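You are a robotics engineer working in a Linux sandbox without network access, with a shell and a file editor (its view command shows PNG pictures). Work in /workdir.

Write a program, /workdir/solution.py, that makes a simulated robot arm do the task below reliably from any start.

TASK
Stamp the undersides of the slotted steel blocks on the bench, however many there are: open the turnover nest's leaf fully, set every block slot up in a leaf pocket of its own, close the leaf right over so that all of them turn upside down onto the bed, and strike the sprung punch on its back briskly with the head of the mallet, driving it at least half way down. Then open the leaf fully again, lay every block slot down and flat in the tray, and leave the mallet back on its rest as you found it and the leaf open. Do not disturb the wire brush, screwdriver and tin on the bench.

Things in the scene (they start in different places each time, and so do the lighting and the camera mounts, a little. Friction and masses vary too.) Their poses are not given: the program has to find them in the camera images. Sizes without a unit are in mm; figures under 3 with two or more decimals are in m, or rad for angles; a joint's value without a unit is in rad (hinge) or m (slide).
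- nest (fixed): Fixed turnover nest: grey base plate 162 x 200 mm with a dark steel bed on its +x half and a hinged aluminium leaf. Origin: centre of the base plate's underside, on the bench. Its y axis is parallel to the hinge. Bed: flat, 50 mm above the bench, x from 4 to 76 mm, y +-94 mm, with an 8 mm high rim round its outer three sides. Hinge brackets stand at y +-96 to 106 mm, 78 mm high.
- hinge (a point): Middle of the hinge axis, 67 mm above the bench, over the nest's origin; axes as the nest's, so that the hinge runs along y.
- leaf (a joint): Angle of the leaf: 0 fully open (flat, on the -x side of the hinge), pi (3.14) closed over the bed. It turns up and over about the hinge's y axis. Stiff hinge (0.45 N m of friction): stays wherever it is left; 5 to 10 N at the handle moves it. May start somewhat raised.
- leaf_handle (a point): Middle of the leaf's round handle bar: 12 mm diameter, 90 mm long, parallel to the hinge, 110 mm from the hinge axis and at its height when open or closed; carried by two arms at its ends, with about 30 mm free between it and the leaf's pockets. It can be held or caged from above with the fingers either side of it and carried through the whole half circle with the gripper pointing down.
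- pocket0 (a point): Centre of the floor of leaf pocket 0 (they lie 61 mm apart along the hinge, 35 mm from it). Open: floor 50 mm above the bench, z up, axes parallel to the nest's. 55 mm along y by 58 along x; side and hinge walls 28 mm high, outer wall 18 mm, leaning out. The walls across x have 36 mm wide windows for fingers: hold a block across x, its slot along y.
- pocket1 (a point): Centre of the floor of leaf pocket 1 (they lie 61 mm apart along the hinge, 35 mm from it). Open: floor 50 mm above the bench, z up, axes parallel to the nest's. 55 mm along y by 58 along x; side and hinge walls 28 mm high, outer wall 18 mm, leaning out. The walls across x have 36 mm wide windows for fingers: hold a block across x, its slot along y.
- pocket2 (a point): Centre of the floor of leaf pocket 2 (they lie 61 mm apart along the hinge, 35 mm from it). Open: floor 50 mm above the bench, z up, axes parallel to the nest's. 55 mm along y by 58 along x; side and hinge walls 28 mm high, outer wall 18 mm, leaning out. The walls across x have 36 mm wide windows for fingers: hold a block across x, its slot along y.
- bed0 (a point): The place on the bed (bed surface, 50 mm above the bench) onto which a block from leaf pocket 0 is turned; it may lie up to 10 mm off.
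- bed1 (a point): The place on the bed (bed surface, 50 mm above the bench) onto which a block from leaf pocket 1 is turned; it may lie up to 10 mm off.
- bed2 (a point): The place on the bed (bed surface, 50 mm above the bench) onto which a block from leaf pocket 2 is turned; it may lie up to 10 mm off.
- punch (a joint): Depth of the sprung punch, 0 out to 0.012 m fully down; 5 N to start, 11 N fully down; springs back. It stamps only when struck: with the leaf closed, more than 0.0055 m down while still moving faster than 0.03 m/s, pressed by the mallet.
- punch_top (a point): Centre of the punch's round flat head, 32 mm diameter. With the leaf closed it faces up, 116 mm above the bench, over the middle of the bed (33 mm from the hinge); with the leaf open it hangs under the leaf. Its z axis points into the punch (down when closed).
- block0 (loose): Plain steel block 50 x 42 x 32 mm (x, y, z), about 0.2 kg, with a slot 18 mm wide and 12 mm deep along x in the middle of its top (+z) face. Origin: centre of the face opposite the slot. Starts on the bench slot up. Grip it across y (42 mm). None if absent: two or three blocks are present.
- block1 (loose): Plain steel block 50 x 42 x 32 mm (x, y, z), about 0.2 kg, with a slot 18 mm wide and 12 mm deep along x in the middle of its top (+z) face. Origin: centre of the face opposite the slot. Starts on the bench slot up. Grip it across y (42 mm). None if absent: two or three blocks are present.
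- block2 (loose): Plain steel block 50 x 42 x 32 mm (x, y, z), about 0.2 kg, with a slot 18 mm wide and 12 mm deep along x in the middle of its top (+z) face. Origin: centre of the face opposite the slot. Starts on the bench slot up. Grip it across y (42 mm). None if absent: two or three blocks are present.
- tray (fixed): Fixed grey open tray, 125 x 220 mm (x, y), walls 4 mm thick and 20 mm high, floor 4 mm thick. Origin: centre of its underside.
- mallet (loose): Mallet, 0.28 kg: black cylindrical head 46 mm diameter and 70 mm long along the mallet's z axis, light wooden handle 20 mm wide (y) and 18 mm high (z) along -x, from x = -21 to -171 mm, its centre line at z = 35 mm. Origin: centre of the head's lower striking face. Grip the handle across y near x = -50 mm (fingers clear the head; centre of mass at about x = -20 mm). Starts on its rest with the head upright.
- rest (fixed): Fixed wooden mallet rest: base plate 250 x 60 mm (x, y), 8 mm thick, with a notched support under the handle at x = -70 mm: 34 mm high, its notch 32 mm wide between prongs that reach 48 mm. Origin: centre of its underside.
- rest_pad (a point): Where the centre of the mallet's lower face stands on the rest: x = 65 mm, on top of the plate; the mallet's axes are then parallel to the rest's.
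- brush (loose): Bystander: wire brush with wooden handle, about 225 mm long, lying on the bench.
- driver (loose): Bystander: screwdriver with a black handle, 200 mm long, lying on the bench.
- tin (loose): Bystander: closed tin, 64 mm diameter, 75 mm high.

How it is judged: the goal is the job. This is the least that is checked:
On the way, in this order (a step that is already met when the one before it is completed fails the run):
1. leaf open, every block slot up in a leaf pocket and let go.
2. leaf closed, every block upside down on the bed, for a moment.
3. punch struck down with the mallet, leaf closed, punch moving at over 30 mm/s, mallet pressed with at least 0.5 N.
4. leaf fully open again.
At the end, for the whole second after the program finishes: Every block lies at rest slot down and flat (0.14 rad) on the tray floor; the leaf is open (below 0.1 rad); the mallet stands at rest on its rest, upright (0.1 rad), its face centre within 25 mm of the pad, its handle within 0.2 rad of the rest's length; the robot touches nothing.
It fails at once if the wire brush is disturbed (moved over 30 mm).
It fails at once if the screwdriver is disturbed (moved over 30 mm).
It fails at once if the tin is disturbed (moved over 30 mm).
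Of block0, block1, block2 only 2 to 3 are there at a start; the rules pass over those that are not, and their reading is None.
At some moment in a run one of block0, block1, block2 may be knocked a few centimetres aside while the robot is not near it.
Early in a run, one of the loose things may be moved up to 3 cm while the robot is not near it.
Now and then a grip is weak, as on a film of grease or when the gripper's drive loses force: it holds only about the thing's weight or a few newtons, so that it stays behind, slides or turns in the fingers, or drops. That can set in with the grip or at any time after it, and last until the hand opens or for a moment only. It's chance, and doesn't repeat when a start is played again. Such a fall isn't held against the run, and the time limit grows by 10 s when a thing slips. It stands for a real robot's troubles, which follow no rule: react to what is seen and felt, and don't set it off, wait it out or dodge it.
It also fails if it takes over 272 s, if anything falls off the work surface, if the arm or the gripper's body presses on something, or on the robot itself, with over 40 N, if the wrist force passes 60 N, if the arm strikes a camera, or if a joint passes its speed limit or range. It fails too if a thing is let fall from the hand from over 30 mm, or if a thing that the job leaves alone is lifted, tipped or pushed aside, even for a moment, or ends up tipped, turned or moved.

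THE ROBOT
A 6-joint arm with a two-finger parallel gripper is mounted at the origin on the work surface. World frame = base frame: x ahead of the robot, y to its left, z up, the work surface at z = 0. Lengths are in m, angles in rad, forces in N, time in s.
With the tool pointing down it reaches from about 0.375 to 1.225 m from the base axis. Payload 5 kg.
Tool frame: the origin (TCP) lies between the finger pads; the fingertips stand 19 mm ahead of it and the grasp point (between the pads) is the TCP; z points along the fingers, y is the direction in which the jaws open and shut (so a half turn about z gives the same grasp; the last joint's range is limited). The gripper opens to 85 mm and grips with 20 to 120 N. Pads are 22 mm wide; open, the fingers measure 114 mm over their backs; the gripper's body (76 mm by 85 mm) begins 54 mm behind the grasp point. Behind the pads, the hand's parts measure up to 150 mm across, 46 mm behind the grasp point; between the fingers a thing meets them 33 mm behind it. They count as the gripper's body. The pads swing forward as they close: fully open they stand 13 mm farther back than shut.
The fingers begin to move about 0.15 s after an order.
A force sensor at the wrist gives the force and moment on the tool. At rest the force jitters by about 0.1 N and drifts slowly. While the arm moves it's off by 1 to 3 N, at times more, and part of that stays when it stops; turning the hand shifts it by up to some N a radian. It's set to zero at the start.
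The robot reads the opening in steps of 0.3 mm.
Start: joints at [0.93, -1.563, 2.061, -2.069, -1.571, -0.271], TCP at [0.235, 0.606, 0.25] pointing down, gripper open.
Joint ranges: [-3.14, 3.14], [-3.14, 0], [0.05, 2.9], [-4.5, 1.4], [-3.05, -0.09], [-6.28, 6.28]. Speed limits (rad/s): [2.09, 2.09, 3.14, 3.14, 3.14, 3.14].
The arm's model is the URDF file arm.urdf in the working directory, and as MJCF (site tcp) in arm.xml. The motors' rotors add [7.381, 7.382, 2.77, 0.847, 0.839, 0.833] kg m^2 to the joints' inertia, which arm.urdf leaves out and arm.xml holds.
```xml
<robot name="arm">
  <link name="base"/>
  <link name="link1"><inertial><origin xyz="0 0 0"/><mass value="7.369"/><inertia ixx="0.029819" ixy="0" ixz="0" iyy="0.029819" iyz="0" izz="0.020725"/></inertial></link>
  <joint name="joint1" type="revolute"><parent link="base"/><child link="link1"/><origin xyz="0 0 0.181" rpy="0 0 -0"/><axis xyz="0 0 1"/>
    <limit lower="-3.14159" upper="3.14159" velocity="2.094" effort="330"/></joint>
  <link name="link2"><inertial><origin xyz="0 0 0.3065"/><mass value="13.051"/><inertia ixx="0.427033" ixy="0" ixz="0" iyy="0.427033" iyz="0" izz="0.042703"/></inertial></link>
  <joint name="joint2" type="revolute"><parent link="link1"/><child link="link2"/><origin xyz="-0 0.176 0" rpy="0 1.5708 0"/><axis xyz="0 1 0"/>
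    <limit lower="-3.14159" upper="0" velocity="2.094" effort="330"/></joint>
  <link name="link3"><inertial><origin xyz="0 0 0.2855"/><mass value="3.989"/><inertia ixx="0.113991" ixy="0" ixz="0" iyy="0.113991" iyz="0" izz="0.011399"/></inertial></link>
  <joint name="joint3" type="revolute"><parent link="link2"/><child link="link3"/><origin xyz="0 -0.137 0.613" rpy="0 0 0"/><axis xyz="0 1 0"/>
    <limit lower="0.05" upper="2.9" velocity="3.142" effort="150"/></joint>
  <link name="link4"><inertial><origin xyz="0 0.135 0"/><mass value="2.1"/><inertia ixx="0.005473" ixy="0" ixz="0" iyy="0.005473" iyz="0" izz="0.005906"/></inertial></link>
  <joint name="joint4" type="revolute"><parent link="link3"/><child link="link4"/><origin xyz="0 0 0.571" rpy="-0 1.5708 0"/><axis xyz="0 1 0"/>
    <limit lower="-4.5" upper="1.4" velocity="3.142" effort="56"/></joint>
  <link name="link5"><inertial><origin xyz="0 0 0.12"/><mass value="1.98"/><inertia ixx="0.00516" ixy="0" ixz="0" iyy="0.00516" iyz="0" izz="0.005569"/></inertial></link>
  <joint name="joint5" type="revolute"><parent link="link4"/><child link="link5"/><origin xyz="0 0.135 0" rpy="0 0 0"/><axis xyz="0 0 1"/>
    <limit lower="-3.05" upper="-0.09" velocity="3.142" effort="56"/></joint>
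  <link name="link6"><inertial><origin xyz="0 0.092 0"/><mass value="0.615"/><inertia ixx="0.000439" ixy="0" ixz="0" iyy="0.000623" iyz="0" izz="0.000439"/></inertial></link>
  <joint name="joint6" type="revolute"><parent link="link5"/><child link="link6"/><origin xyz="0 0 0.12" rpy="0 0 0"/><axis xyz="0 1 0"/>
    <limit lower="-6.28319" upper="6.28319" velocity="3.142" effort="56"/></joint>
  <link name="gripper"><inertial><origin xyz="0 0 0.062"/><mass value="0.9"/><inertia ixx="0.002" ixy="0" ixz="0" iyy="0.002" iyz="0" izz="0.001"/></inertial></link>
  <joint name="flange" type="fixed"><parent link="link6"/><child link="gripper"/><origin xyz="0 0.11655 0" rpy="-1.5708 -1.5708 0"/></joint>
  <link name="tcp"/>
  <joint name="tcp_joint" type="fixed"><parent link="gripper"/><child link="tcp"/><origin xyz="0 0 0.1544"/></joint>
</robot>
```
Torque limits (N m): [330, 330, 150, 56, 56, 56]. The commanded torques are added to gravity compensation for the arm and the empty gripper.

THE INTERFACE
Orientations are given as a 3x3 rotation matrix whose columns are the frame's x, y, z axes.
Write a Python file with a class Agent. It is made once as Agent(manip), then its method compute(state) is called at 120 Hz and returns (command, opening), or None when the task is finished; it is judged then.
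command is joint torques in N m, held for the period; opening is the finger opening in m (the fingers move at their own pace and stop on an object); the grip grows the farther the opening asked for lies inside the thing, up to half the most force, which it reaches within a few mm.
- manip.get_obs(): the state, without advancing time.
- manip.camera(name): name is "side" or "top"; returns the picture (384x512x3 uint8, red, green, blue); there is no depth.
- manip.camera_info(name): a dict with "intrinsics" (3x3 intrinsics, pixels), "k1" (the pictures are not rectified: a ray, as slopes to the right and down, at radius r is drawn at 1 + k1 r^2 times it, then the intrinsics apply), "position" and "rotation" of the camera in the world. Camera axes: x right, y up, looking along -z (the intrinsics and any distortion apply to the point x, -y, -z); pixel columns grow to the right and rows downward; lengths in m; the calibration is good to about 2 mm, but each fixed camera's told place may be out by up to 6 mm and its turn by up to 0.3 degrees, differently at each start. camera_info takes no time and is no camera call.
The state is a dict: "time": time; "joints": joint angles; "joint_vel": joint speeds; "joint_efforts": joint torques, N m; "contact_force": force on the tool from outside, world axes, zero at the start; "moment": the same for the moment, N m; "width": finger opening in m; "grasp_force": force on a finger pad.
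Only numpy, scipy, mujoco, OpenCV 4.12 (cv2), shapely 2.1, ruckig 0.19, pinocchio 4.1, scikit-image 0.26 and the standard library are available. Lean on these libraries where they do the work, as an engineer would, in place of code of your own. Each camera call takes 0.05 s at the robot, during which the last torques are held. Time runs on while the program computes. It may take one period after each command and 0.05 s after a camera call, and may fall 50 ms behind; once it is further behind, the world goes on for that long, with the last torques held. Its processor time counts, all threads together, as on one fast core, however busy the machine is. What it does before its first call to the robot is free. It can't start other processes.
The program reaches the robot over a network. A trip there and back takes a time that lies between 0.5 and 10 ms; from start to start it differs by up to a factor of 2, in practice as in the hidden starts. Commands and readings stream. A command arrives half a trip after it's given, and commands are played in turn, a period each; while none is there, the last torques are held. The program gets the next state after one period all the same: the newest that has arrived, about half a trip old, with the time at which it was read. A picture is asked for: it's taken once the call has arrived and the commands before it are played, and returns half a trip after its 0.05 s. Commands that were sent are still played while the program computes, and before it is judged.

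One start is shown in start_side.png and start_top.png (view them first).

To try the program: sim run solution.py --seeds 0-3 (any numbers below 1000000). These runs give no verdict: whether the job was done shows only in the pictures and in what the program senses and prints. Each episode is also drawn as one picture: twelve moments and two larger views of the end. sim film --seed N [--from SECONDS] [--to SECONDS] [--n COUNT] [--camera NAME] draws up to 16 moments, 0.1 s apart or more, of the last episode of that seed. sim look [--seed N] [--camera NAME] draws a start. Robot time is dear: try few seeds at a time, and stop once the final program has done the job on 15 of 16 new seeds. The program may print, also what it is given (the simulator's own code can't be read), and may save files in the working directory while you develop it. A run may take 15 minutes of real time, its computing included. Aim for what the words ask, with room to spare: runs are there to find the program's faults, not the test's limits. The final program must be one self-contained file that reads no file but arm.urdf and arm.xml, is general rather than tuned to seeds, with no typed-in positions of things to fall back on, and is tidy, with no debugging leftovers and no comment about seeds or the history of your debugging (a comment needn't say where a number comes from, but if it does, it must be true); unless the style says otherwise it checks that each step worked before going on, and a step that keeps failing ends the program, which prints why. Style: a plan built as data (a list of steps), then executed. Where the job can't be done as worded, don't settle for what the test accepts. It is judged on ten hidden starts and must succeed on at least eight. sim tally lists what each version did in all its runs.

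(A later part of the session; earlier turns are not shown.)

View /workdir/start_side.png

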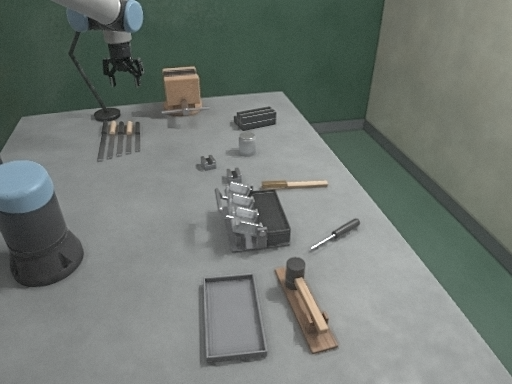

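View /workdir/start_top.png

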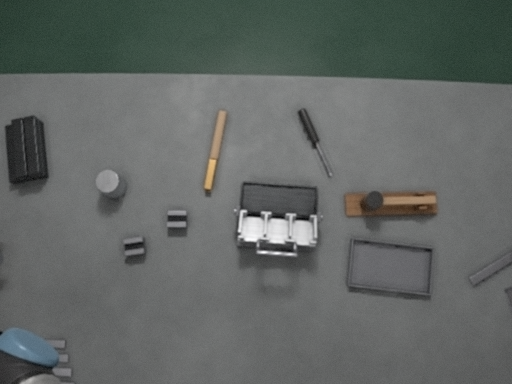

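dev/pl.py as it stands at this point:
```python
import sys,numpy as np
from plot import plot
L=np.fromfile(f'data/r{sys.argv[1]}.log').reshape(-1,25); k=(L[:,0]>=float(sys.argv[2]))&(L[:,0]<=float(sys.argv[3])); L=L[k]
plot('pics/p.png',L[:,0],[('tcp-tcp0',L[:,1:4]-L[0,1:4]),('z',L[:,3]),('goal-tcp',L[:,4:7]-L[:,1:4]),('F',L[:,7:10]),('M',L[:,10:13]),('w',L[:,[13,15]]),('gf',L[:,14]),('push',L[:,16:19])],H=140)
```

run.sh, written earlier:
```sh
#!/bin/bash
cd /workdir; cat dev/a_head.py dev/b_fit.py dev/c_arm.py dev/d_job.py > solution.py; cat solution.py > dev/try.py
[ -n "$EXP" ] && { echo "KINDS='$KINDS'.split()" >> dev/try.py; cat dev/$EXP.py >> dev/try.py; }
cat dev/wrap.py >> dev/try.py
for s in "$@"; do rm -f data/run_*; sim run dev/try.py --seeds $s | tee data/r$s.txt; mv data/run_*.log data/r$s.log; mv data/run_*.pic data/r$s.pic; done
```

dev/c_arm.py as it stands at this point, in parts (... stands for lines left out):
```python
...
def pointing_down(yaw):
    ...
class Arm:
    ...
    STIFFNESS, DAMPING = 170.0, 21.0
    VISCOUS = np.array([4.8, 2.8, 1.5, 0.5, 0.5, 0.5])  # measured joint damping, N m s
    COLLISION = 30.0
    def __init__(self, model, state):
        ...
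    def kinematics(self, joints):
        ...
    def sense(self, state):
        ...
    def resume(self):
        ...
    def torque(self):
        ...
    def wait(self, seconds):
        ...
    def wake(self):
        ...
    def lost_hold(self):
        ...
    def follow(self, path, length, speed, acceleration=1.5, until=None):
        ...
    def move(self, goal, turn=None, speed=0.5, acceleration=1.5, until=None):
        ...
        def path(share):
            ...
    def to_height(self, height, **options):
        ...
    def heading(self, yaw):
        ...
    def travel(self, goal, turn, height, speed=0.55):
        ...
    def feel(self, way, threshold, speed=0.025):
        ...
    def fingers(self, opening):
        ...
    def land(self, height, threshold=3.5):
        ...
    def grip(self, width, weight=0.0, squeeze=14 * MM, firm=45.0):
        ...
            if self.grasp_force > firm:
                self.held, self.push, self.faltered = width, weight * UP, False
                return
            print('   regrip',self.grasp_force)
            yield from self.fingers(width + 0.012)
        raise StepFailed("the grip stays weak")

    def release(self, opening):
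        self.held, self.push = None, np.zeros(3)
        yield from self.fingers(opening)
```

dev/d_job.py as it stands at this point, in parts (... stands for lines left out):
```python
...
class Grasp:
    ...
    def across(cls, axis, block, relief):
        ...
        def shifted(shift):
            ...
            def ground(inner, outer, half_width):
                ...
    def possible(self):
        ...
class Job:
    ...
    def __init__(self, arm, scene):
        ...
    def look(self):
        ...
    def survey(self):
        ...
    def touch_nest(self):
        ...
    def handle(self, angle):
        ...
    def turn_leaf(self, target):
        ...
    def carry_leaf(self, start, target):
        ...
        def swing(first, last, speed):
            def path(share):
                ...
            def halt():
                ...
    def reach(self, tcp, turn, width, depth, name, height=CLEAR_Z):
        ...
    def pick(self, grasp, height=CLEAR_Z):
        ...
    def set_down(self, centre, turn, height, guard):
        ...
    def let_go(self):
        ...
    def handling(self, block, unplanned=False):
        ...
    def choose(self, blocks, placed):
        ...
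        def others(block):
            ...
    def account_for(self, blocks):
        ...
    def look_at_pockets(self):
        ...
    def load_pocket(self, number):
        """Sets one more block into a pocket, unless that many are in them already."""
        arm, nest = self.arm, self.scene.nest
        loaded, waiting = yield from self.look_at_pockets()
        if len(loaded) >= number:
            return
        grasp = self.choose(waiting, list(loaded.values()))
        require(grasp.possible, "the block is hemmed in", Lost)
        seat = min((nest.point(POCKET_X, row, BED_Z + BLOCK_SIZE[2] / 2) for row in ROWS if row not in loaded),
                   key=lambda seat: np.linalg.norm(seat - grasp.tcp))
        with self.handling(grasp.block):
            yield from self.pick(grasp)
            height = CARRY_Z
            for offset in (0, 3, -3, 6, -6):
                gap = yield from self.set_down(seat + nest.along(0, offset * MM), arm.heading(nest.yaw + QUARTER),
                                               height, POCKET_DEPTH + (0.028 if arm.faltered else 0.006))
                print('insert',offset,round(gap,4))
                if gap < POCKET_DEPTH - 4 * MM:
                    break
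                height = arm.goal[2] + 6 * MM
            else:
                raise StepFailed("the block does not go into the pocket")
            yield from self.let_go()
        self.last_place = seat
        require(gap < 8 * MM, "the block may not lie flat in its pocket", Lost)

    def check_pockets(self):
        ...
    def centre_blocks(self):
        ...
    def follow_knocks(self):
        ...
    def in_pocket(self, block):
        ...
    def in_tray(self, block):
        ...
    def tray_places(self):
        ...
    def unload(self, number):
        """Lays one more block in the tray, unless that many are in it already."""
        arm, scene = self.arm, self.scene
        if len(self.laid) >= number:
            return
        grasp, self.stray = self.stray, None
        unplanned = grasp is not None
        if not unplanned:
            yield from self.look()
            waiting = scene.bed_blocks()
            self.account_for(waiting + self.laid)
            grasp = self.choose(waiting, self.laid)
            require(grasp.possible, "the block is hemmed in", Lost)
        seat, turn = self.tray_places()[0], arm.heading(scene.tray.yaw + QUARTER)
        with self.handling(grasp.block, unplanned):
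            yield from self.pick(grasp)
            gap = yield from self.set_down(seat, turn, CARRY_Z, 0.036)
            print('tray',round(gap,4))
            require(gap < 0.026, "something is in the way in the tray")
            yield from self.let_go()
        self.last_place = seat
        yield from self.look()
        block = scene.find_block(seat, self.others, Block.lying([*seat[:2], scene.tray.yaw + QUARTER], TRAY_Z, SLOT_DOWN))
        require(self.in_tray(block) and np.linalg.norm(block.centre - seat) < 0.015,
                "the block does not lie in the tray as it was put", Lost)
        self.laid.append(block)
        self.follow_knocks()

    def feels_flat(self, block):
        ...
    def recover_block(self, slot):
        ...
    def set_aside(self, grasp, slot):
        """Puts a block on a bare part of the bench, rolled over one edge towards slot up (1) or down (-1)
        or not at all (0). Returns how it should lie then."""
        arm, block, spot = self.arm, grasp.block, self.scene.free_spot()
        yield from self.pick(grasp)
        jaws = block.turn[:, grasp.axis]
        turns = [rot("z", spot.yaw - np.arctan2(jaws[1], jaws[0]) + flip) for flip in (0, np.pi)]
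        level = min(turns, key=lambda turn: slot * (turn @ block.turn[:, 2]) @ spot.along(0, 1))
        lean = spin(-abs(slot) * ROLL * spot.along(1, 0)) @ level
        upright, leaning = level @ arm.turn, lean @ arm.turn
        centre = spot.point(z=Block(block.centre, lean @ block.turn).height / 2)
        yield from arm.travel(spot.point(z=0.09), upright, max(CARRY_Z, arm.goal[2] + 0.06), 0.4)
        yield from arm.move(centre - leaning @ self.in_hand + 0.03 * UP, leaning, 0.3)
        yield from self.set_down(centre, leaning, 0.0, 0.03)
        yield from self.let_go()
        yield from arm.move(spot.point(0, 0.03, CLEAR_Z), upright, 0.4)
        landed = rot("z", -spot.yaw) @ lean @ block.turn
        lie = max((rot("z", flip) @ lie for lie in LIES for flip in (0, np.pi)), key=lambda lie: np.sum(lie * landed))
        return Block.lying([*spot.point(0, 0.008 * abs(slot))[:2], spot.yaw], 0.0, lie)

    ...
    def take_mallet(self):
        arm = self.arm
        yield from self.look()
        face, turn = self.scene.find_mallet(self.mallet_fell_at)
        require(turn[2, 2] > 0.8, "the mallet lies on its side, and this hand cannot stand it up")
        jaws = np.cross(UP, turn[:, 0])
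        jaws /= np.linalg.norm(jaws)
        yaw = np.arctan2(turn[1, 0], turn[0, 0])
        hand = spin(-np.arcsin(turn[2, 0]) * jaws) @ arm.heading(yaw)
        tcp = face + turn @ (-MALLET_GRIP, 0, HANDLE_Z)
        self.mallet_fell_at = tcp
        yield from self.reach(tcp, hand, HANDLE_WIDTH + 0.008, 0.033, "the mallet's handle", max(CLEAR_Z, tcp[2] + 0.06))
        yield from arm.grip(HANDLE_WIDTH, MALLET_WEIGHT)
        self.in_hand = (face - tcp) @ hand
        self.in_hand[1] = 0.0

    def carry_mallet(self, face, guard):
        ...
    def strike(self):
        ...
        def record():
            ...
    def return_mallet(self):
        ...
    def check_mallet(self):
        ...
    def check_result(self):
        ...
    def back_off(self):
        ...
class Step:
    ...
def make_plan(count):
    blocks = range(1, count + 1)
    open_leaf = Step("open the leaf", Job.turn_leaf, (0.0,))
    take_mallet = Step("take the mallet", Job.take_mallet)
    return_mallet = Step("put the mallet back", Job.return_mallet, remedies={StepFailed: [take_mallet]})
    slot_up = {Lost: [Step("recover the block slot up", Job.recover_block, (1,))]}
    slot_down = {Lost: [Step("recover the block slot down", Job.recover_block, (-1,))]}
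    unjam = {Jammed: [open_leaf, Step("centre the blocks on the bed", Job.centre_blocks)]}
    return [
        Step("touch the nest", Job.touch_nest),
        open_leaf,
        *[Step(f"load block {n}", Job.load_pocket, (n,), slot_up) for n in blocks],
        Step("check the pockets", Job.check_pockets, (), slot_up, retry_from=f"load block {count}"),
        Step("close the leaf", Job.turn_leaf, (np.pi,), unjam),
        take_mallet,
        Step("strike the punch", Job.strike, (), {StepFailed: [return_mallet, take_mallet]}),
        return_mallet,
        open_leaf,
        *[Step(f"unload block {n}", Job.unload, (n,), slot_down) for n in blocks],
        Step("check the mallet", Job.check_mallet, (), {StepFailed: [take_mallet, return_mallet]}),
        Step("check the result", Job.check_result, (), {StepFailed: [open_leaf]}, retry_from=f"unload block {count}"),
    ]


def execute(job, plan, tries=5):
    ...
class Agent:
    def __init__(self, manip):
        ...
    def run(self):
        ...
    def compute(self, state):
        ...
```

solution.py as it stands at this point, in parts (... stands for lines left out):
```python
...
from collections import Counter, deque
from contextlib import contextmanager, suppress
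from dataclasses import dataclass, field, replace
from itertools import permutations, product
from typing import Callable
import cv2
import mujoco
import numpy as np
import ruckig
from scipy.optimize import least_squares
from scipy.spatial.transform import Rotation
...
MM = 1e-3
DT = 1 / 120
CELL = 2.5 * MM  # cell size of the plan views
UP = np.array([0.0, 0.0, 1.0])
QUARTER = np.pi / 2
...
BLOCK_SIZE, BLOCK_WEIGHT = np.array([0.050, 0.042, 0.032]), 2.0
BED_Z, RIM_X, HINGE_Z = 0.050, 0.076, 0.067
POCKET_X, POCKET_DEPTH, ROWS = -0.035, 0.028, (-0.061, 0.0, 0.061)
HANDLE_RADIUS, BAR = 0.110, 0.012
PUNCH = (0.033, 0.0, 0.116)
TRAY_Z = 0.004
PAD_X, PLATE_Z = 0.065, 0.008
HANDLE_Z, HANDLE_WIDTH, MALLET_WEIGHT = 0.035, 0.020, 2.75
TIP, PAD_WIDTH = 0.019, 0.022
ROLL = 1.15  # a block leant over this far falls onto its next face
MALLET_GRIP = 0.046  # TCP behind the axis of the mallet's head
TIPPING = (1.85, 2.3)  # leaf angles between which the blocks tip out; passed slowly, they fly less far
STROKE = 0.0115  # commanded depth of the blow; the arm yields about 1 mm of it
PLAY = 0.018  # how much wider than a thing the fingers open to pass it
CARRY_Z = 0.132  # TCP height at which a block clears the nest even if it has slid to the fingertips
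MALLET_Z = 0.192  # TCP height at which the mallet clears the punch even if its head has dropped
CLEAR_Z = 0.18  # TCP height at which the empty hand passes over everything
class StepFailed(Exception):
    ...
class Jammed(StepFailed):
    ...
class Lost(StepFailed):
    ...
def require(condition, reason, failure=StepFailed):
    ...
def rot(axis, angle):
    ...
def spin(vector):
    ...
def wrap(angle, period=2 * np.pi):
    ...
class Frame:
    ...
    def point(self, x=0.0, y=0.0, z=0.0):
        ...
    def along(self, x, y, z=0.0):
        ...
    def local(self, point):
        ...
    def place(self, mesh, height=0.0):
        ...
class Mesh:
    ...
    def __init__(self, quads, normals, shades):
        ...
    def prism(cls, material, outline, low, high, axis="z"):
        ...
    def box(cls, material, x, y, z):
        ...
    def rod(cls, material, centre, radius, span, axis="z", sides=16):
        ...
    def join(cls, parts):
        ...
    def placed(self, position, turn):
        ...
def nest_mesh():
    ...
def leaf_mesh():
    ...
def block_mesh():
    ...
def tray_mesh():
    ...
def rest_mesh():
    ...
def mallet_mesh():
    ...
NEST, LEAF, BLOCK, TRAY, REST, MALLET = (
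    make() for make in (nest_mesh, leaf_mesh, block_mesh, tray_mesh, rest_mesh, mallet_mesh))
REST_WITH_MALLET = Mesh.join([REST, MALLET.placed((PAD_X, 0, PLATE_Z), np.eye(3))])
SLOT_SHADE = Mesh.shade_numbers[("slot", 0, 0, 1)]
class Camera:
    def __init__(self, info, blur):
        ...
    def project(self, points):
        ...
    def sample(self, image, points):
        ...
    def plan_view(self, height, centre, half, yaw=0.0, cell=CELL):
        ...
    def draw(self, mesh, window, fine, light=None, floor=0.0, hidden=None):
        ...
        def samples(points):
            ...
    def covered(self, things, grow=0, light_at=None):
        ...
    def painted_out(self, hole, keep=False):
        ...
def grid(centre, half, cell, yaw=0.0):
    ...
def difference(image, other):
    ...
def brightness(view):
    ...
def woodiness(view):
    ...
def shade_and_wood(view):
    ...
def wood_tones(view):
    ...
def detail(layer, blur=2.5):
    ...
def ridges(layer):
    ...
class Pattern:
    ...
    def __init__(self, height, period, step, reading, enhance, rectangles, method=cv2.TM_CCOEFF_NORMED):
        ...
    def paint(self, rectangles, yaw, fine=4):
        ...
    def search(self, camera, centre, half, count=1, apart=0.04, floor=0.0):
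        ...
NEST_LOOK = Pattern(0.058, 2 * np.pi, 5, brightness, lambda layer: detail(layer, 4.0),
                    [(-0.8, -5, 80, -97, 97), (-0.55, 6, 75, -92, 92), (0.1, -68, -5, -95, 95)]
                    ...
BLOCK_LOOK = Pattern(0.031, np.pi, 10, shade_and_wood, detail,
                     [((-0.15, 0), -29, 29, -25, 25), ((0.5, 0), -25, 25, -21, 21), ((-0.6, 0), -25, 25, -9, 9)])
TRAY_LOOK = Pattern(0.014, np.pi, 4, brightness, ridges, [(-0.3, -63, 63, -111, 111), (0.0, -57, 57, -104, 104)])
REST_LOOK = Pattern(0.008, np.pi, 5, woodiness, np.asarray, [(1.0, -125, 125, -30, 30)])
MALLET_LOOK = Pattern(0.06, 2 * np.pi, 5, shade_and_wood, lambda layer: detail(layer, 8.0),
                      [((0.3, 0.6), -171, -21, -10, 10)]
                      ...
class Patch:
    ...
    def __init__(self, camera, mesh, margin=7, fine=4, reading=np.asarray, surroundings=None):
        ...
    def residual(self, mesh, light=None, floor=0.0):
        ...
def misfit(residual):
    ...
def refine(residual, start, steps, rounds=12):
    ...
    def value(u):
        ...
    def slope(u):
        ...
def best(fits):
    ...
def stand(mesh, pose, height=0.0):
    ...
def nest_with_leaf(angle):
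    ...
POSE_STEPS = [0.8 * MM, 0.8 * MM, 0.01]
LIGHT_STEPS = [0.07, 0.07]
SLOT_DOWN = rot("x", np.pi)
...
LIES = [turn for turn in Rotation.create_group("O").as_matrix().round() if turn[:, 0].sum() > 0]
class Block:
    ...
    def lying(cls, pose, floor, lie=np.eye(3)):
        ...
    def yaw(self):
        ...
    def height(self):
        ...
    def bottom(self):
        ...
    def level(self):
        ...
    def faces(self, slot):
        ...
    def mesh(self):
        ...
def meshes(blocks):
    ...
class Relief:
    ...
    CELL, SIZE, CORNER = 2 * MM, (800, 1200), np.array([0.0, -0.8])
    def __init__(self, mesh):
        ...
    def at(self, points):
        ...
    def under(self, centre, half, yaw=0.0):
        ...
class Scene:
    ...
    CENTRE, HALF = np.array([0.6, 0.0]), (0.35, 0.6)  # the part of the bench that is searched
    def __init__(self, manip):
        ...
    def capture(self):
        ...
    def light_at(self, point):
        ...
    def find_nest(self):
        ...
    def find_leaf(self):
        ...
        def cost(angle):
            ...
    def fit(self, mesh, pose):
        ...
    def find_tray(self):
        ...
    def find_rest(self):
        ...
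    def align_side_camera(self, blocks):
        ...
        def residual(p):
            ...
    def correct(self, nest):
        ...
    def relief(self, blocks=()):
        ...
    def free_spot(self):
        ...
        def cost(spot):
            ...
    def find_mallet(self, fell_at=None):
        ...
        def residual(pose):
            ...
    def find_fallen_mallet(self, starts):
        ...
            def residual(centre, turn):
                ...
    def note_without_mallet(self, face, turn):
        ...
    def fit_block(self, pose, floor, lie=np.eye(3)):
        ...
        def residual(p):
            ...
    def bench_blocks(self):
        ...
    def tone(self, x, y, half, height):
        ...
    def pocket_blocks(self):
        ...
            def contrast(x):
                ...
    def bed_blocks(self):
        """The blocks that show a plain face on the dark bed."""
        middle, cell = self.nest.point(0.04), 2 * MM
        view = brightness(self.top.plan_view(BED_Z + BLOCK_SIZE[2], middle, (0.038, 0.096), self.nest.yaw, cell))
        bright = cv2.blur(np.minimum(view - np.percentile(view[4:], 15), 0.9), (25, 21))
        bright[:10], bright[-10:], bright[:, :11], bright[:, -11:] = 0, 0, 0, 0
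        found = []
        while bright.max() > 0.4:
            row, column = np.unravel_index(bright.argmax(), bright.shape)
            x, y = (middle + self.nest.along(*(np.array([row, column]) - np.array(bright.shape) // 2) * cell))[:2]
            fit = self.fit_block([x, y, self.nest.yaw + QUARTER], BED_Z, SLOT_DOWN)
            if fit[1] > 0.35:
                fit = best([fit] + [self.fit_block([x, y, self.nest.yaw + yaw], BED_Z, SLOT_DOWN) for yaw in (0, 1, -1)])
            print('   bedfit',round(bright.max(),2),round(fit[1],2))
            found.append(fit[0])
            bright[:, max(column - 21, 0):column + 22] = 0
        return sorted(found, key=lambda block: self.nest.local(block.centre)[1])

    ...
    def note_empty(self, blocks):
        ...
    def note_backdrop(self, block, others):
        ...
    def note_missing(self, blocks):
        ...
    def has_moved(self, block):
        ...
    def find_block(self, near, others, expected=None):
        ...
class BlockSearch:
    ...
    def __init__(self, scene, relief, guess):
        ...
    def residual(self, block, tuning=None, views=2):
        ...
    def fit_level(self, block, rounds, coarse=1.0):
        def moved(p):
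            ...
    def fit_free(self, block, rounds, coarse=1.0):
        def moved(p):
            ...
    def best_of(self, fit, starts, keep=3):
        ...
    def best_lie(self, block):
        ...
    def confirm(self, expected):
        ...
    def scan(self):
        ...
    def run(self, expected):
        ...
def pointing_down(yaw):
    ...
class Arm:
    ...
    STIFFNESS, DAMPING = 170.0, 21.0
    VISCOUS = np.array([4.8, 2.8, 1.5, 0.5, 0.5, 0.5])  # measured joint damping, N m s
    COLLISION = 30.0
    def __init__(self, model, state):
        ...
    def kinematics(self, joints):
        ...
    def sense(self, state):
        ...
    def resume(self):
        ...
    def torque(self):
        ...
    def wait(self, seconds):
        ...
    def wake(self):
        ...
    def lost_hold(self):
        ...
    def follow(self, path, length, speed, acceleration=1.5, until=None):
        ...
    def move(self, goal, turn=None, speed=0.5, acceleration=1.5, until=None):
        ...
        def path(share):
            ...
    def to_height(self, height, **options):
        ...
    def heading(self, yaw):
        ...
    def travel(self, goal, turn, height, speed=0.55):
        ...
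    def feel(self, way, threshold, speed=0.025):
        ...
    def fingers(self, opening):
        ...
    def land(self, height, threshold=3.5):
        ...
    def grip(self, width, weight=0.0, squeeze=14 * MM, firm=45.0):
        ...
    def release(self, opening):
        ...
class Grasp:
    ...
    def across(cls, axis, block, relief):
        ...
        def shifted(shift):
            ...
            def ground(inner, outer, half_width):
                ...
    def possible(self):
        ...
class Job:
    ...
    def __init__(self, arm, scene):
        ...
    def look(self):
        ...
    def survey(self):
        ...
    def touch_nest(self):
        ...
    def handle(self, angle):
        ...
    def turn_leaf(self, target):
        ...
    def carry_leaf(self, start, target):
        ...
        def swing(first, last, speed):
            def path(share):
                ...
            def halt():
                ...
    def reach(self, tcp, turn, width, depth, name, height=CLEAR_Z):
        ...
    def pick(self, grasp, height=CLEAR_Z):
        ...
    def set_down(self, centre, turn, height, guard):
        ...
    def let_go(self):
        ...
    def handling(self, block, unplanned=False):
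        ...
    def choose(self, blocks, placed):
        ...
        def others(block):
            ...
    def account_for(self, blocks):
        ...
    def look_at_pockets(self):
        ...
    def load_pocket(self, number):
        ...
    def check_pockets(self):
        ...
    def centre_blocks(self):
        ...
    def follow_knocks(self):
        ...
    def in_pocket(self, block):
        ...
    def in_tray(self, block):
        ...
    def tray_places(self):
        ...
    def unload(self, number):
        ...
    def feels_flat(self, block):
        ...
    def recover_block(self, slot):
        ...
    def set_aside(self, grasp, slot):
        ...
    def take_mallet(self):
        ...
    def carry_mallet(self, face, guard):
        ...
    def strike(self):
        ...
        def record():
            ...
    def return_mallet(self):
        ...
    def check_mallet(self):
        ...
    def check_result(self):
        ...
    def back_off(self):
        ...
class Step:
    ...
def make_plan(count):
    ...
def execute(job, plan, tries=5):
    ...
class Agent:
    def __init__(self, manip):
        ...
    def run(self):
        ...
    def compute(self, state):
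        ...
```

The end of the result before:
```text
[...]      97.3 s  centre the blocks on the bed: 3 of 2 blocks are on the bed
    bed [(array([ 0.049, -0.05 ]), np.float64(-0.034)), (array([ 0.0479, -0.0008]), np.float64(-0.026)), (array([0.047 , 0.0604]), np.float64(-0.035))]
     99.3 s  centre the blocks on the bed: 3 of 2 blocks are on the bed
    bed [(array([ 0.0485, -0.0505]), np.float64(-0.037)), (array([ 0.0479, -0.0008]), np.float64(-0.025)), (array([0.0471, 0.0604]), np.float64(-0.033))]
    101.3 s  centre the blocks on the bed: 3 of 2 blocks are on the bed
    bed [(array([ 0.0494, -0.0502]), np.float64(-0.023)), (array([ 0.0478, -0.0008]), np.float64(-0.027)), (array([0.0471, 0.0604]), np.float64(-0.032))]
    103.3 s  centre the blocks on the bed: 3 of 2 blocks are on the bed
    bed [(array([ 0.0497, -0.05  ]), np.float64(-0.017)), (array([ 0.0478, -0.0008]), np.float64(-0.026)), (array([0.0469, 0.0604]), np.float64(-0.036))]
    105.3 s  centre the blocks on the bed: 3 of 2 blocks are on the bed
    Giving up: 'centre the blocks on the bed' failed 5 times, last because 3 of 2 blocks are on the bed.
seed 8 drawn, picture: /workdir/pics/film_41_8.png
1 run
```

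```bash
cd /workdir && grep bedfit data/r8.txt | head -6; python dev/vp.py 8 n 8; cat dev/vp.py dev/t6.py dev/t5.py
```

View /workdir/pics/z.png

```text
       bedfit 0.9 0.14
       bedfit 0.9 0.19
       bedfit 0.42 0.15
       bedfit 0.9 0.14
       bedfit 0.9 0.19
       bedfit 0.41 0.15
[0, 22, 34, 43, 46, 55, 58, 70, 97, 99, 101, 103, 105]
import sys,pickle; from view import *
def pics(s):
    f=open(f'data/r{s}.pic','rb'); L=[]
    while True:
        try: L.append(pickle.load(f))
        except EOFError: return L
def scene(d):
    class M:
        def camera_info(s,n): return d['info'][n]
    sc=Scene(M()); sc.top.image=d['top'].astype(np.float32); sc.side.image=d['side'].astype(np.float32)
    sc.top.position,sc.side.position=d['pos']; sc.light=d['light']; sc.side.turn=d.get('turn',sc.side.turn)
    for c,b in zip(sc.cameras,d.get('bd',())): c.backdrop=None if b is None else b.astype(np.float32)
    sc.nest,sc.tray,sc.rest=[None if f is None else Frame(*f) for f in d['fr']]; return sc
if __name__=='__main__':
    P=pics(sys.argv[1]); print([round(d['t']) for d in P]); out=[]; wide=sys.argv[2]=='w'
    for i in map(int,sys.argv[3:]):
        sc=scene(P[i]); c=scene(P[-1]).nest.point(0,0,.05)
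        for cam,(w,h) in ((sc.top,(190,75) if wide else (60,55)),(sc.side,(90,110) if wide else (70,55))):
            u,v=cam.project(c)[0].astype(int); v+=45*(wide and cam is sc.side); k=3 if wide else 6
            im=cv2.resize(cam.image[max(v-h,0):v+h,u-w:u+w]*1.25,None,fx=k,fy=k,interpolation=cv2.INTER_CUBIC).clip(0,255).astype(np.uint8)[:,:,::-1].copy()
            cv2.putText(im,str(round(P[i]['t'])),(5,20),0,.7,(0,255,255)); out.append(im)
    H=max(a.shape[0] for a in out); out=[np.pad(a,((0,H-a.shape[0]),(0,0),(0,0))) for a in out]
    sheet('pics/z.png',[np.hstack(out[i:i+2]) for i in range(0,len(out),2)],1)
from sv import *
import time,io,contextlib
from multiprocessing import Pool
def one(a):
    s,i,near=a; P=pics(s); sc=scene(P[i]); sc.leaf_angle=0
    if sc.top.backdrop is None or len(near)==3:
        k=scene(P[near[2]]); sc.top.backdrop,sc.side.backdrop=k.top.image,k.side.image
    t=time.process_time(); o=io.StringIO()
    with contextlib.redirect_stdout(o): f=sc.find_block(np.r_[near[:2],0],[])
    return f'{a} {time.process_time()-t:.1f}s'+o.getvalue(),showfit(sc,f,4)
if __name__=='__main__':
  with Pool(4) as p: R=p.map(one,eval(sys.argv[1]))
  print(''.join(r[0] for r in R)); sheet('pics/z.png',[r[1] for r in R],1)
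from ts import *
def one(s):
    sc=Scene(M(pickle.load(open(f'data/s{s}.pkl','rb')))); sc.capture(); sc.find_nest(); sc.find_tray(); sc.find_rest(); o=[]
    for b in sc.bench_blocks():
        patch=Patch(sc.top,b.mesh(),12,4); m=b.mesh()
        l,_=refine(lambda l:patch.residual(m,l),sc.light,[.08,.08],15); o.append(np.r_[b.centre[:2]-sc.nest.point()[:2],l-sc.light])
    return o
with Pool(4) as p: R=p.map(one,range(24))
print([len(r) for r in R]); A=np.array(sum(R,[])); print(np.median(A[:,3]/A[:,1]),np.percentile(A[:,3]/A[:,1],[10,25,75,90]),np.median(A[:,2:],0),np.median(A[:,:2],0))
```

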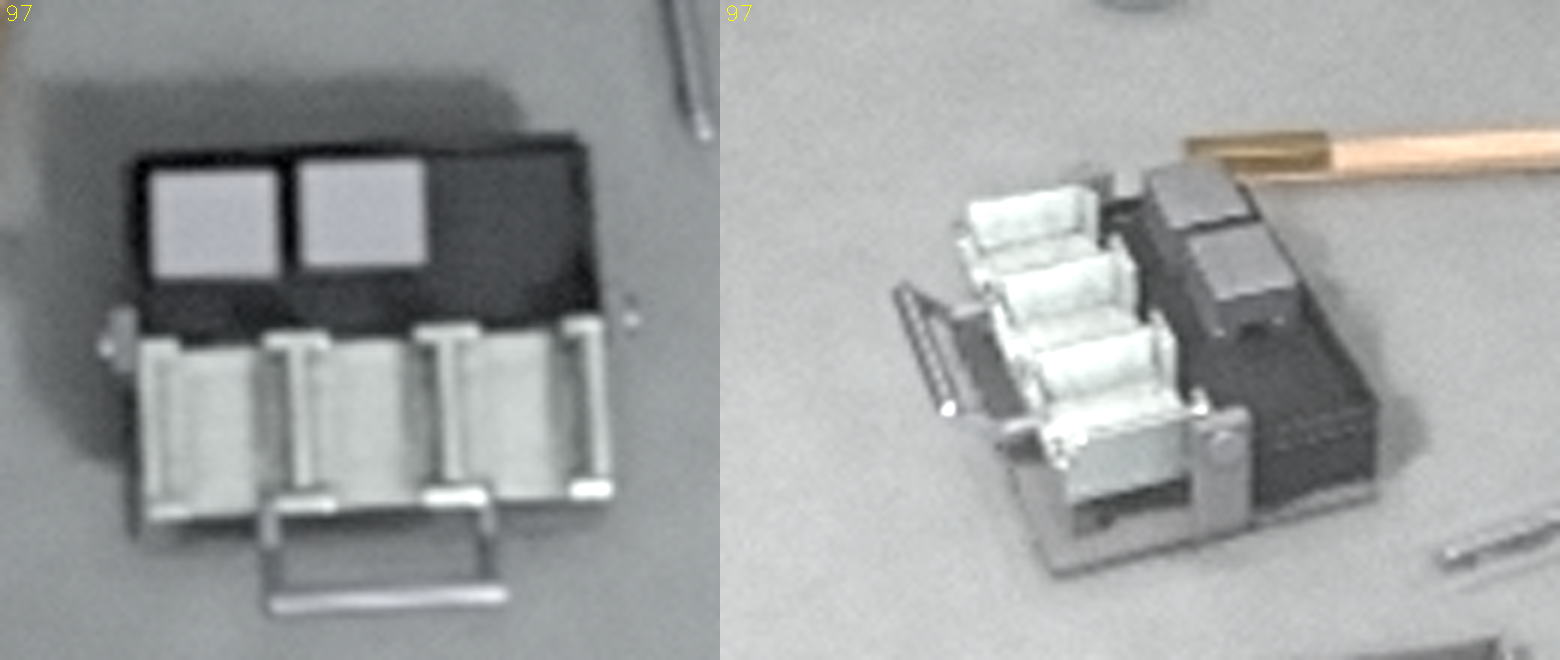

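```bash
cd /workdir && python - <<'E'
p='dev/b_fit.py'; s=open(p).read()
s=s.replace('''        view = brightness(self.top.plan_view(BED_Z + BLOCK_SIZE[2], middle, (0.038, 0.096), self.nest.yaw, cell))
        bright = cv2.blur(np.minimum(view - np.percentile(view[4:], 15), 0.9), (25, 21))
''','''        points = grid(middle, (0.038, 0.096), cell, self.nest.yaw) + (BED_Z + BLOCK_SIZE[2]) * UP
        view, bare = (brightness(self.top.sample(image, points)) for image in (self.top.image, self.top.empty))
        bright = cv2.blur(np.clip(view - np.maximum(bare, np.median(bare)), 0, 0.9), (25, 21))
''')
s=s.replace("while bright.max() > 0.4:","while bright.max() > 0.35:")
s=s.replace('''        return sorted(found, key=lambda block: self.nest.local(block.centre)[1])''','''        print('   bedrest',round(bright.max(),2))
        return sorted(found, key=lambda block: self.nest.local(block.centre)[1])''')
open(p,'w').write(s)
E
cat dev/view.py | head -5; cat > dev/t7.py <<'E'
from vp import *
for s in sys.argv[1:]:
    P=pics(s); e=scene(P[1]).top.image
    for i in range(5,len(P)):
        sc=scene(P[i]); sc.top.empty=e; print(s,round(P[i]['t']),end=' '); 
        import io,contextlib; o=io.StringIO()
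        with contextlib.redirect_stdout(o): sc.bed_blocks()
        print(o.getvalue().replace('\n',''))
E
cat dev/a_head.py dev/b_fit.py dev/c_arm.py dev/d_job.py > solution.py; python dev/t7.py 5 6 7 8
```

```text
import sys; sys.path.insert(0,'.')
from solution import *
def overlay(cam,meshes,k=5,margin=10):
    m=Mesh.join(meshes); P=Patch(cam,m,margin); lo,sz=P.window
    im=cv2.resize(cam.image[lo[1]:lo[1]+sz[1],lo[0]:lo[0]+sz[0]]*1.3,None,fx=k,fy=k,interpolation=cv2.INTER_CUBIC).clip(0,255).astype(np.uint8)
5 85    bedfit 0.7 0.22   bedfit 0.7 0.23   bedfit 0.67 0.25   bedrest 0.0
5 116    bedfit 0.9 0.38   bedfit 0.89 0.32   bedfit 0.83 0.44   bedfit 0.75 0.51   bedrest 0.0
5 146    bedfit 0.71 0.18   bedfit 0.7 0.16   bedfit 0.69 0.22   bedrest 0.0
5 159    bedfit 0.71 0.18   bedfit 0.7 0.14   bedrest 0.07
5 160    bedfit 0.71 0.18   bedfit 0.7 0.14   bedrest 0.07
5 173    bedfit 0.72 0.18   bedrest 0.1
5 175    bedfit 0.72 0.19   bedrest 0.1
5 184    bedfit 0.72 0.2   bedrest 0.11
5 196    bedrest 0.01
5 198    bedrest 0.01
5 198    bedrest 0.01
6 91    bedfit 0.64 0.22   bedfit 0.63 0.26   bedfit 0.62 0.27   bedrest 0.0
6 121    bedfit 0.76 0.27   bedfit 0.76 0.33   bedfit 0.68 0.46   bedfit 0.67 0.54   bedrest 0.0
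6 150    bedfit 0.64 0.22   bedfit 0.63 0.28   bedfit 0.62 0.21   bedrest 0.0
6 163    bedfit 0.65 0.18   bedfit 0.64 0.28   bedrest 0.08
6 165    bedfit 0.65 0.22   bedfit 0.64 0.28   bedrest 0.08
6 177    bedfit 0.64 0.28   bedrest 0.09
6 179    bedfit 0.64 0.28   bedrest 0.09
6 191    bedrest 0.01
6 193    bedrest 0.01
6 193    bedrest 0.01
7 87    bedfit 0.66 0.16   bedfit 0.63 0.21   bedfit 0.61 0.21   bedrest 0.0
7 116    bedfit 0.85 0.29   bedfit 0.84 0.32   bedfit 0.8 0.6   bedrest 0.0
7 145    bedfit 0.65 0.14   bedfit 0.61 0.17   bedfit 0.61 0.18   bedrest 0.0
7 159    bedfit 0.65 0.13   bedfit 0.62 0.17   bedrest 0.08
7 160    bedfit 0.65 0.13   bedfit 0.61 0.17   bedrest 0.08
7 174    bedfit 0.62 0.18   bedrest 0.08
7 175    bedfit 0.62 0.18   bedrest 0.08
7 188    bedrest 0.01
7 190    bedrest 0.01
7 190    bedrest 0.01
8 55    bedrest 0.01
8 58    bedrest 0.01
8 70    bedrest 0.01
8 97    bedfit 0.74 0.14   bedfit 0.74 0.19   bedrest 0.1
8 99    bedfit 0.74 0.14   bedfit 0.74 0.19   bedrest 0.1
8 101    bedfit 0.74 0.14   bedfit 0.74 0.19   bedrest 0.1
8 103    bedfit 0.74 0.14   bedfit 0.74 0.19   bedrest 0.1
8 105    bedfit 0.74 0.14   bedfit 0.74 0.19   bedrest 0.1
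```

```bash
cd /workdir && sed -i 's/while bright.max() > 0.35:/while bright.max() > 0.3:/' dev/b_fit.py && python dev/pl.py 8 38 41
```

View /workdir/pics/p.png

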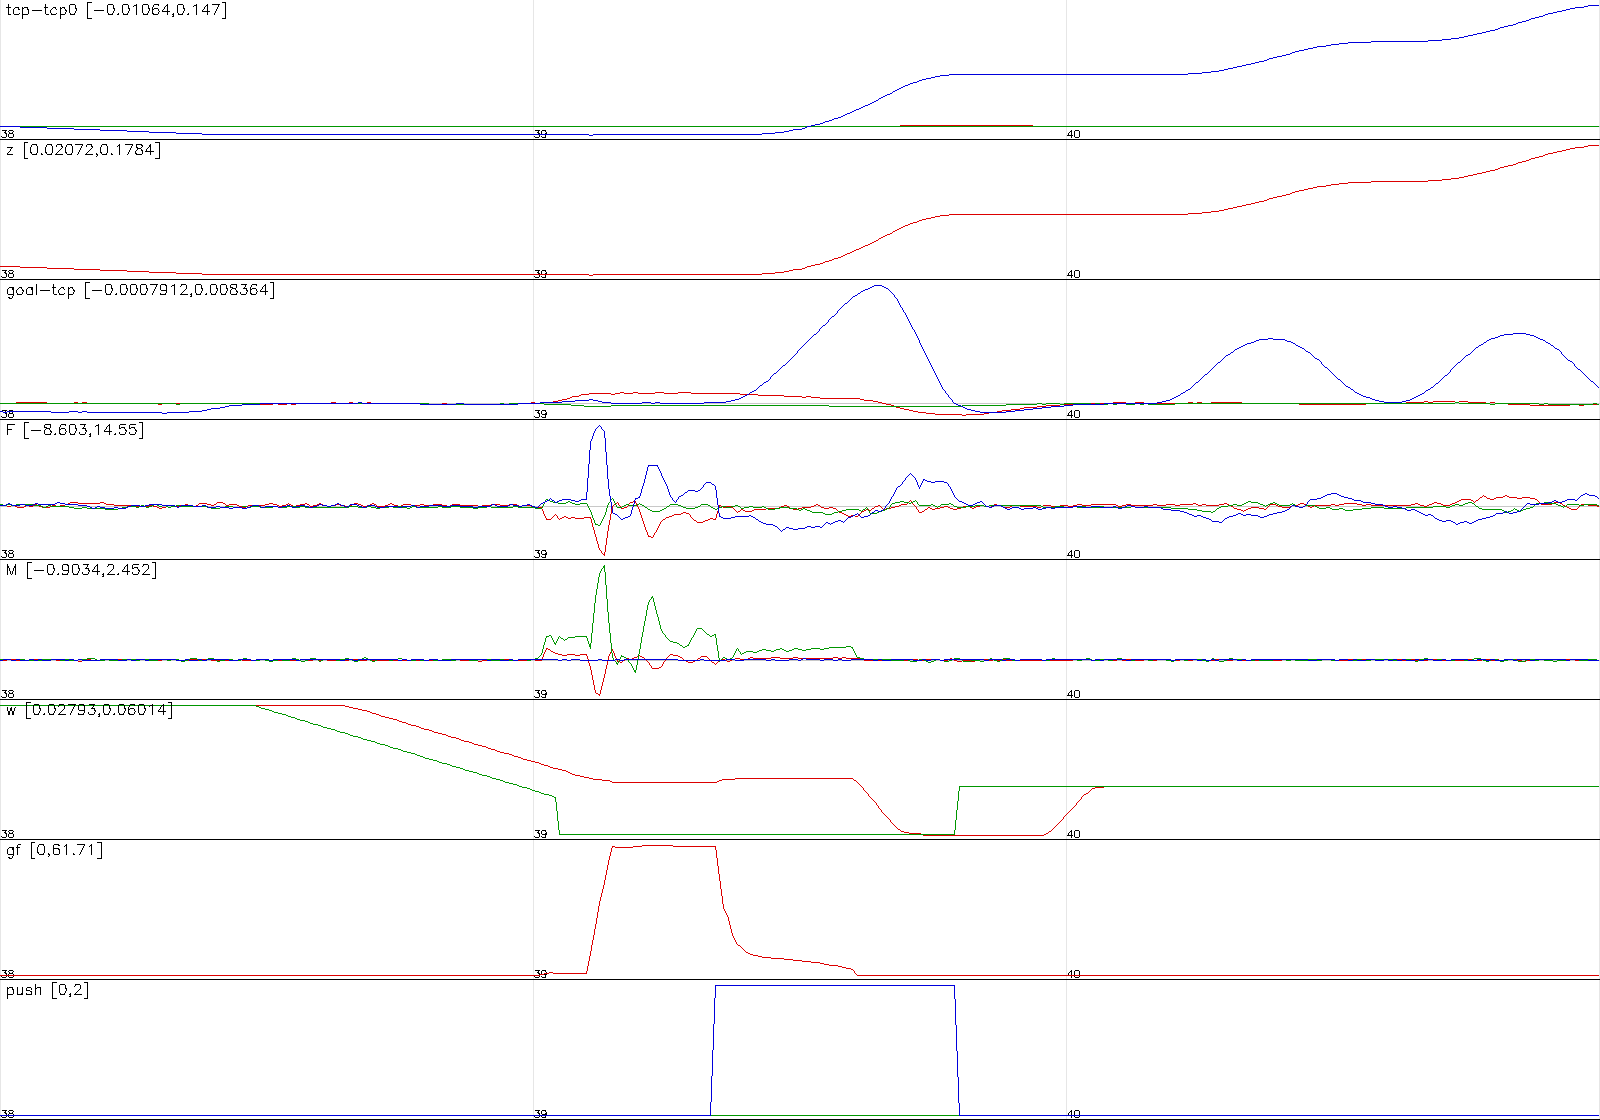

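```bash
cd /workdir && python - <<'E'
p='dev/c_arm.py'; s=open(p).read()
s=s.replace('''    def release(self, opening):''','''    def lift(self, height):
        """Raises the held thing. If the grip gives way at the outset, the thing is set down and gripped anew."""
        start, width, weight = self.goal[2], self.held, self.push[2]
        for _ in range(3):
            if (yield from self.to_height(height, until=lambda: self.faltered and self.tcp[2] < start + 0.012)) is None:
                return
            print('   relift')
            yield from self.feel((start - self.goal[2]) * UP, 3.5)
            yield from self.release(width + 0.012)
            yield from self.to_height(start, speed=0.025)
            yield from self.grip(width, weight)
        raise StepFailed("the grip keeps giving way")

    def release(self, opening):''')
open(p,'w').write(s)
p='dev/d_job.py'; s=open(p).read()
s=s.replace('''            yield from self.pick(grasp)
            height = CARRY_Z
''','''            yield from self.pick(grasp)
            yield from arm.lift(CARRY_Z)
            height = CARRY_Z
''')
s=s.replace('''            yield from self.pick(grasp)
            gap = yield''','''            yield from self.pick(grasp)
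            yield from arm.lift(CARRY_Z)
            gap = yield''')
s=s.replace('''        yield from arm.travel(spot.point(z=0.09), upright, max(CARRY_Z, arm.goal[2] + 0.06), 0.4)
''','''        yield from arm.lift(max(CARRY_Z, arm.goal[2] + 0.06))
        yield from arm.travel(spot.point(z=0.09), upright, arm.goal[2], 0.4)
''')
s=s.replace('''        self.in_hand[1] = 0.0
''','''        self.in_hand[1] = 0.0
        yield from arm.lift(max(MALLET_Z, tcp[2] + 0.06))
''')
open(p,'w').write(s)
E
cat > dev/exp2.py <<'E'

# development only: loosen the hand on the mallet, and leave it in odd places
def loosen(job, t):
    a=job.arm; o=a.opening; a.opening=0.0203
    yield from a.wait(t); a.opening=o
    yield from a.wait(.4); print('   loosened', a.width, a.grasp_force)
def dump(job, kind):
    a,sc=job.arm,job.scene
    if kind=='bench':
        s=sc.free_spot(); turn=a.heading(s.yaw+1.3); p=s.point(z=.012)
    else:
        turn=rot('z',.45)@a.turn; p=sc.rest.point(PAD_X-.03,.004,PLATE_Z+.02)
    yield from a.travel(p-turn@job.in_hand, turn, MALLET_Z, .4)
    job.mallet_fell_at=a.goal.copy()
    yield from a.release(.05); yield from a.to_height(.18)
_mp=make_plan
def make_plan(c):
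    P={s.name:s for s in _mp(c)}; T,S,R,C=P['take the mallet'],P['strike the punch'],P['put the mallet back'],P['check the mallet']
    return [P['touch the nest'],P['close the leaf'],T,Step('loosen',loosen,(.12,)),S,Step('loosen',loosen,(.2,)),R,C,
            T,Step('dump',dump,('bench',)),C,T,Step('dump',dump,('askew',)),C]
E
EXP=exp2 dev/run.sh 9
```

```text
seed 9: ran (98.31 s, 8.86 s of it while the program computed)
  peaks (forces smoothed over 0.04 s; joint_speed as a share of its limit): {'wrist_N': 16.64, 'joint_speed': 0.66}
  printed:
      0.0 s  survey the bench: done
       [computed 3.4 s]
    corr [-0.0042 -0.0016  0.007 ]
     14.7 s  touch the nest: done
     29.3 s  close the leaf: done
       mallet gain 0.47
     38.8 s  take the mallet: done
       [grip weak t=38.78 g=31.6 w=0.0194 z=0.192]
       [grip ok/over t=38.80 g=65.4 w=0.0188 z=0.192]
       [grip weak t=38.95 g=34.0 w=0.0194 z=0.192]
       loosened 0.005985 0.0
     39.3 s  loosen: done
     39.3 s  strike the punch: the thing slipped out of the hand
       [grip ok/over t=39.32 g=0.0 w=0.0060 z=0.193]
     40.1 s  put the mallet back: done
       mallet gain 0.48
     49.5 s  take the mallet: done
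    punch 6.679492370531559e-05
             struck 10.1 mm deep, 0.12 m/s at half way, 8.9 N
     53.1 s  strike the punch: done
       [grip weak t=53.27 g=27.5 w=0.0197 z=0.171]
       [grip ok/over t=53.49 g=39.1 w=0.0174 z=0.172]
       loosened 0.014535 58.38640448637307
     53.7 s  loosen: done
     53.7 s  put the mallet back: the thing slipped out of the hand
       mallet gain 0.96
       fallen mallet [(array([0.63 , 0.198, 0.035]), array([0.13, 0.  , 0.99]), 5115), (array([0.63 , 0.198, 0.023]), array([0.06, 1.  , 0.  ]), 4856), (array([0.884, 0.086, 0.039]), array([0.14, 0.31, 0.94]), 1135), (array([0.87 , 0.087, 0.015]), array([ 0.11,  0.99, -0.1 ]), 4826), (array([0.648, 0.188, 0.035]), array([ 0.13, -0.  ,  0.99]), 6809), (array([0.644, 0.189, 0.018]), array([0.06, 0.99, 0.12]), 5039)]
     61.9 s  take the mallet: the fingers did not pass the mallet's handle
       mallet gain 0.96
       fallen mallet [(array([0.633, 0.197, 0.035]), array([ 0.13, -0.  ,  0.99]), 5424), (array([0.633, 0.197, 0.023]), array([0.06, 1.  , 0.  ]), 5108), (array([0.88 , 0.085, 0.042]), array([0.09, 0.24, 0.97]), 1702), (array([0.869, 0.088, 0.016]), array([ 0.11,  0.99, -0.09]), 4817), (array([0.649, 0.188, 0.034]), array([ 0.11, -0.04,  0.99]), 6956), (array([0.649, 0.188, 0.024]), array([0.07, 1.  , 0.03]), 6306)]
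     71.8 s  take the mallet: the fingers closed to 6 mm, not 20
       mallet gain 0.96
       fallen mallet [(array([0.633, 0.197, 0.035]), array([ 0.13, -0.  ,  0.99]), 5421), (array([0.633, 0.197, 0.023]), array([0.06, 1.  , 0.  ]), 5178), (array([0.887, 0.084, 0.042]), array([0.11, 0.28, 0.95]), 1184), (array([0.871, 0.087, 0.017]), array([ 0.13,  0.99, -0.05]), 4824), (array([0.65 , 0.187, 0.035]), array([ 0.13, -0.  ,  0.99]), 7102), (array([0.647, 0.189, 0.021]), array([0.08, 1.  , 0.06]), 5392)]
     81.7 s  take the mallet: the fingers closed to 6 mm, not 20
       mallet gain 0.96
       fallen mallet [(array([0.631, 0.197, 0.035]), array([0.13, 0.  , 0.99]), 5424), (array([0.631, 0.197, 0.023]), array([0.06, 1.  , 0.  ]), 5119), (array([0.883, 0.084, 0.045]), array([0.13, 0.3 , 0.94]), 1269), (array([0.87 , 0.089, 0.017]), array([ 0.13,  0.99, -0.07]), 4759), (array([0.651, 0.189, 0.035]), array([ 0.13, -0.  ,  0.99]), 5840), (array([0.649, 0.192, 0.02 ]), array([0.03, 1.  , 0.07]), 4764)]
     91.6 s  take the mallet: the fingers closed to 6 mm, not 20
       mallet gain 0.96
       fallen mallet [(array([0.632, 0.197, 0.035]), array([0.13, 0.  , 0.99]), 5066), (array([0.632, 0.197, 0.023]), array([0.06, 1.  , 0.  ]), 4869), (array([0.871, 0.082, 0.044]), array([ 0.13, -0.01,  0.99]), 3429), (array([0.876, 0.086, 0.016]), array([ 0.1 ,  0.99, -0.07]), 3887), (array([0.65 , 0.187, 0.035]), array([0.13, 0.  , 0.99]), 6893), (array([0.643, 0.2  , 0.015]), array([ 0.08,  1.  , -0.02]), 3139)]
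     95.1 s  take the mallet: the mallet lies on its side, and this hand cannot stand it up
    Giving up: 'take the mallet' failed 5 times, last because the mallet lies on its side, and this hand cannot stand it up.
seed 9 drawn, picture: /workdir/pics/film_42_9.png
1 run
```

View /workdir/pics/film_42_9.png

```bash
cd /workdir && sim film --seed 9 --from 53 --to 54.5 --n 16
```

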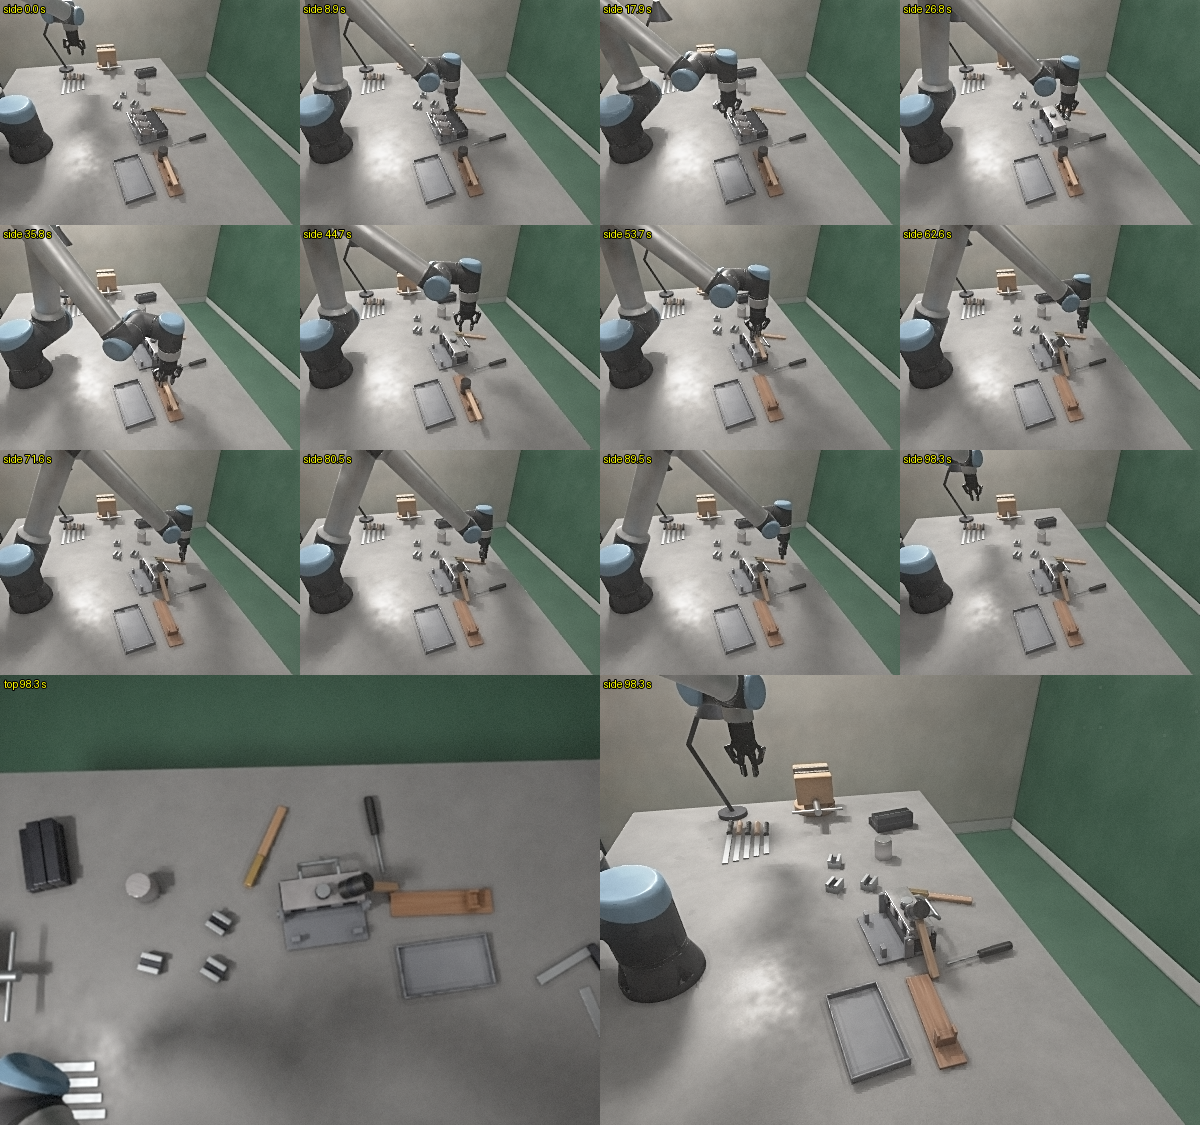

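```text
picture: /workdir/pics/part_4_9.png
```

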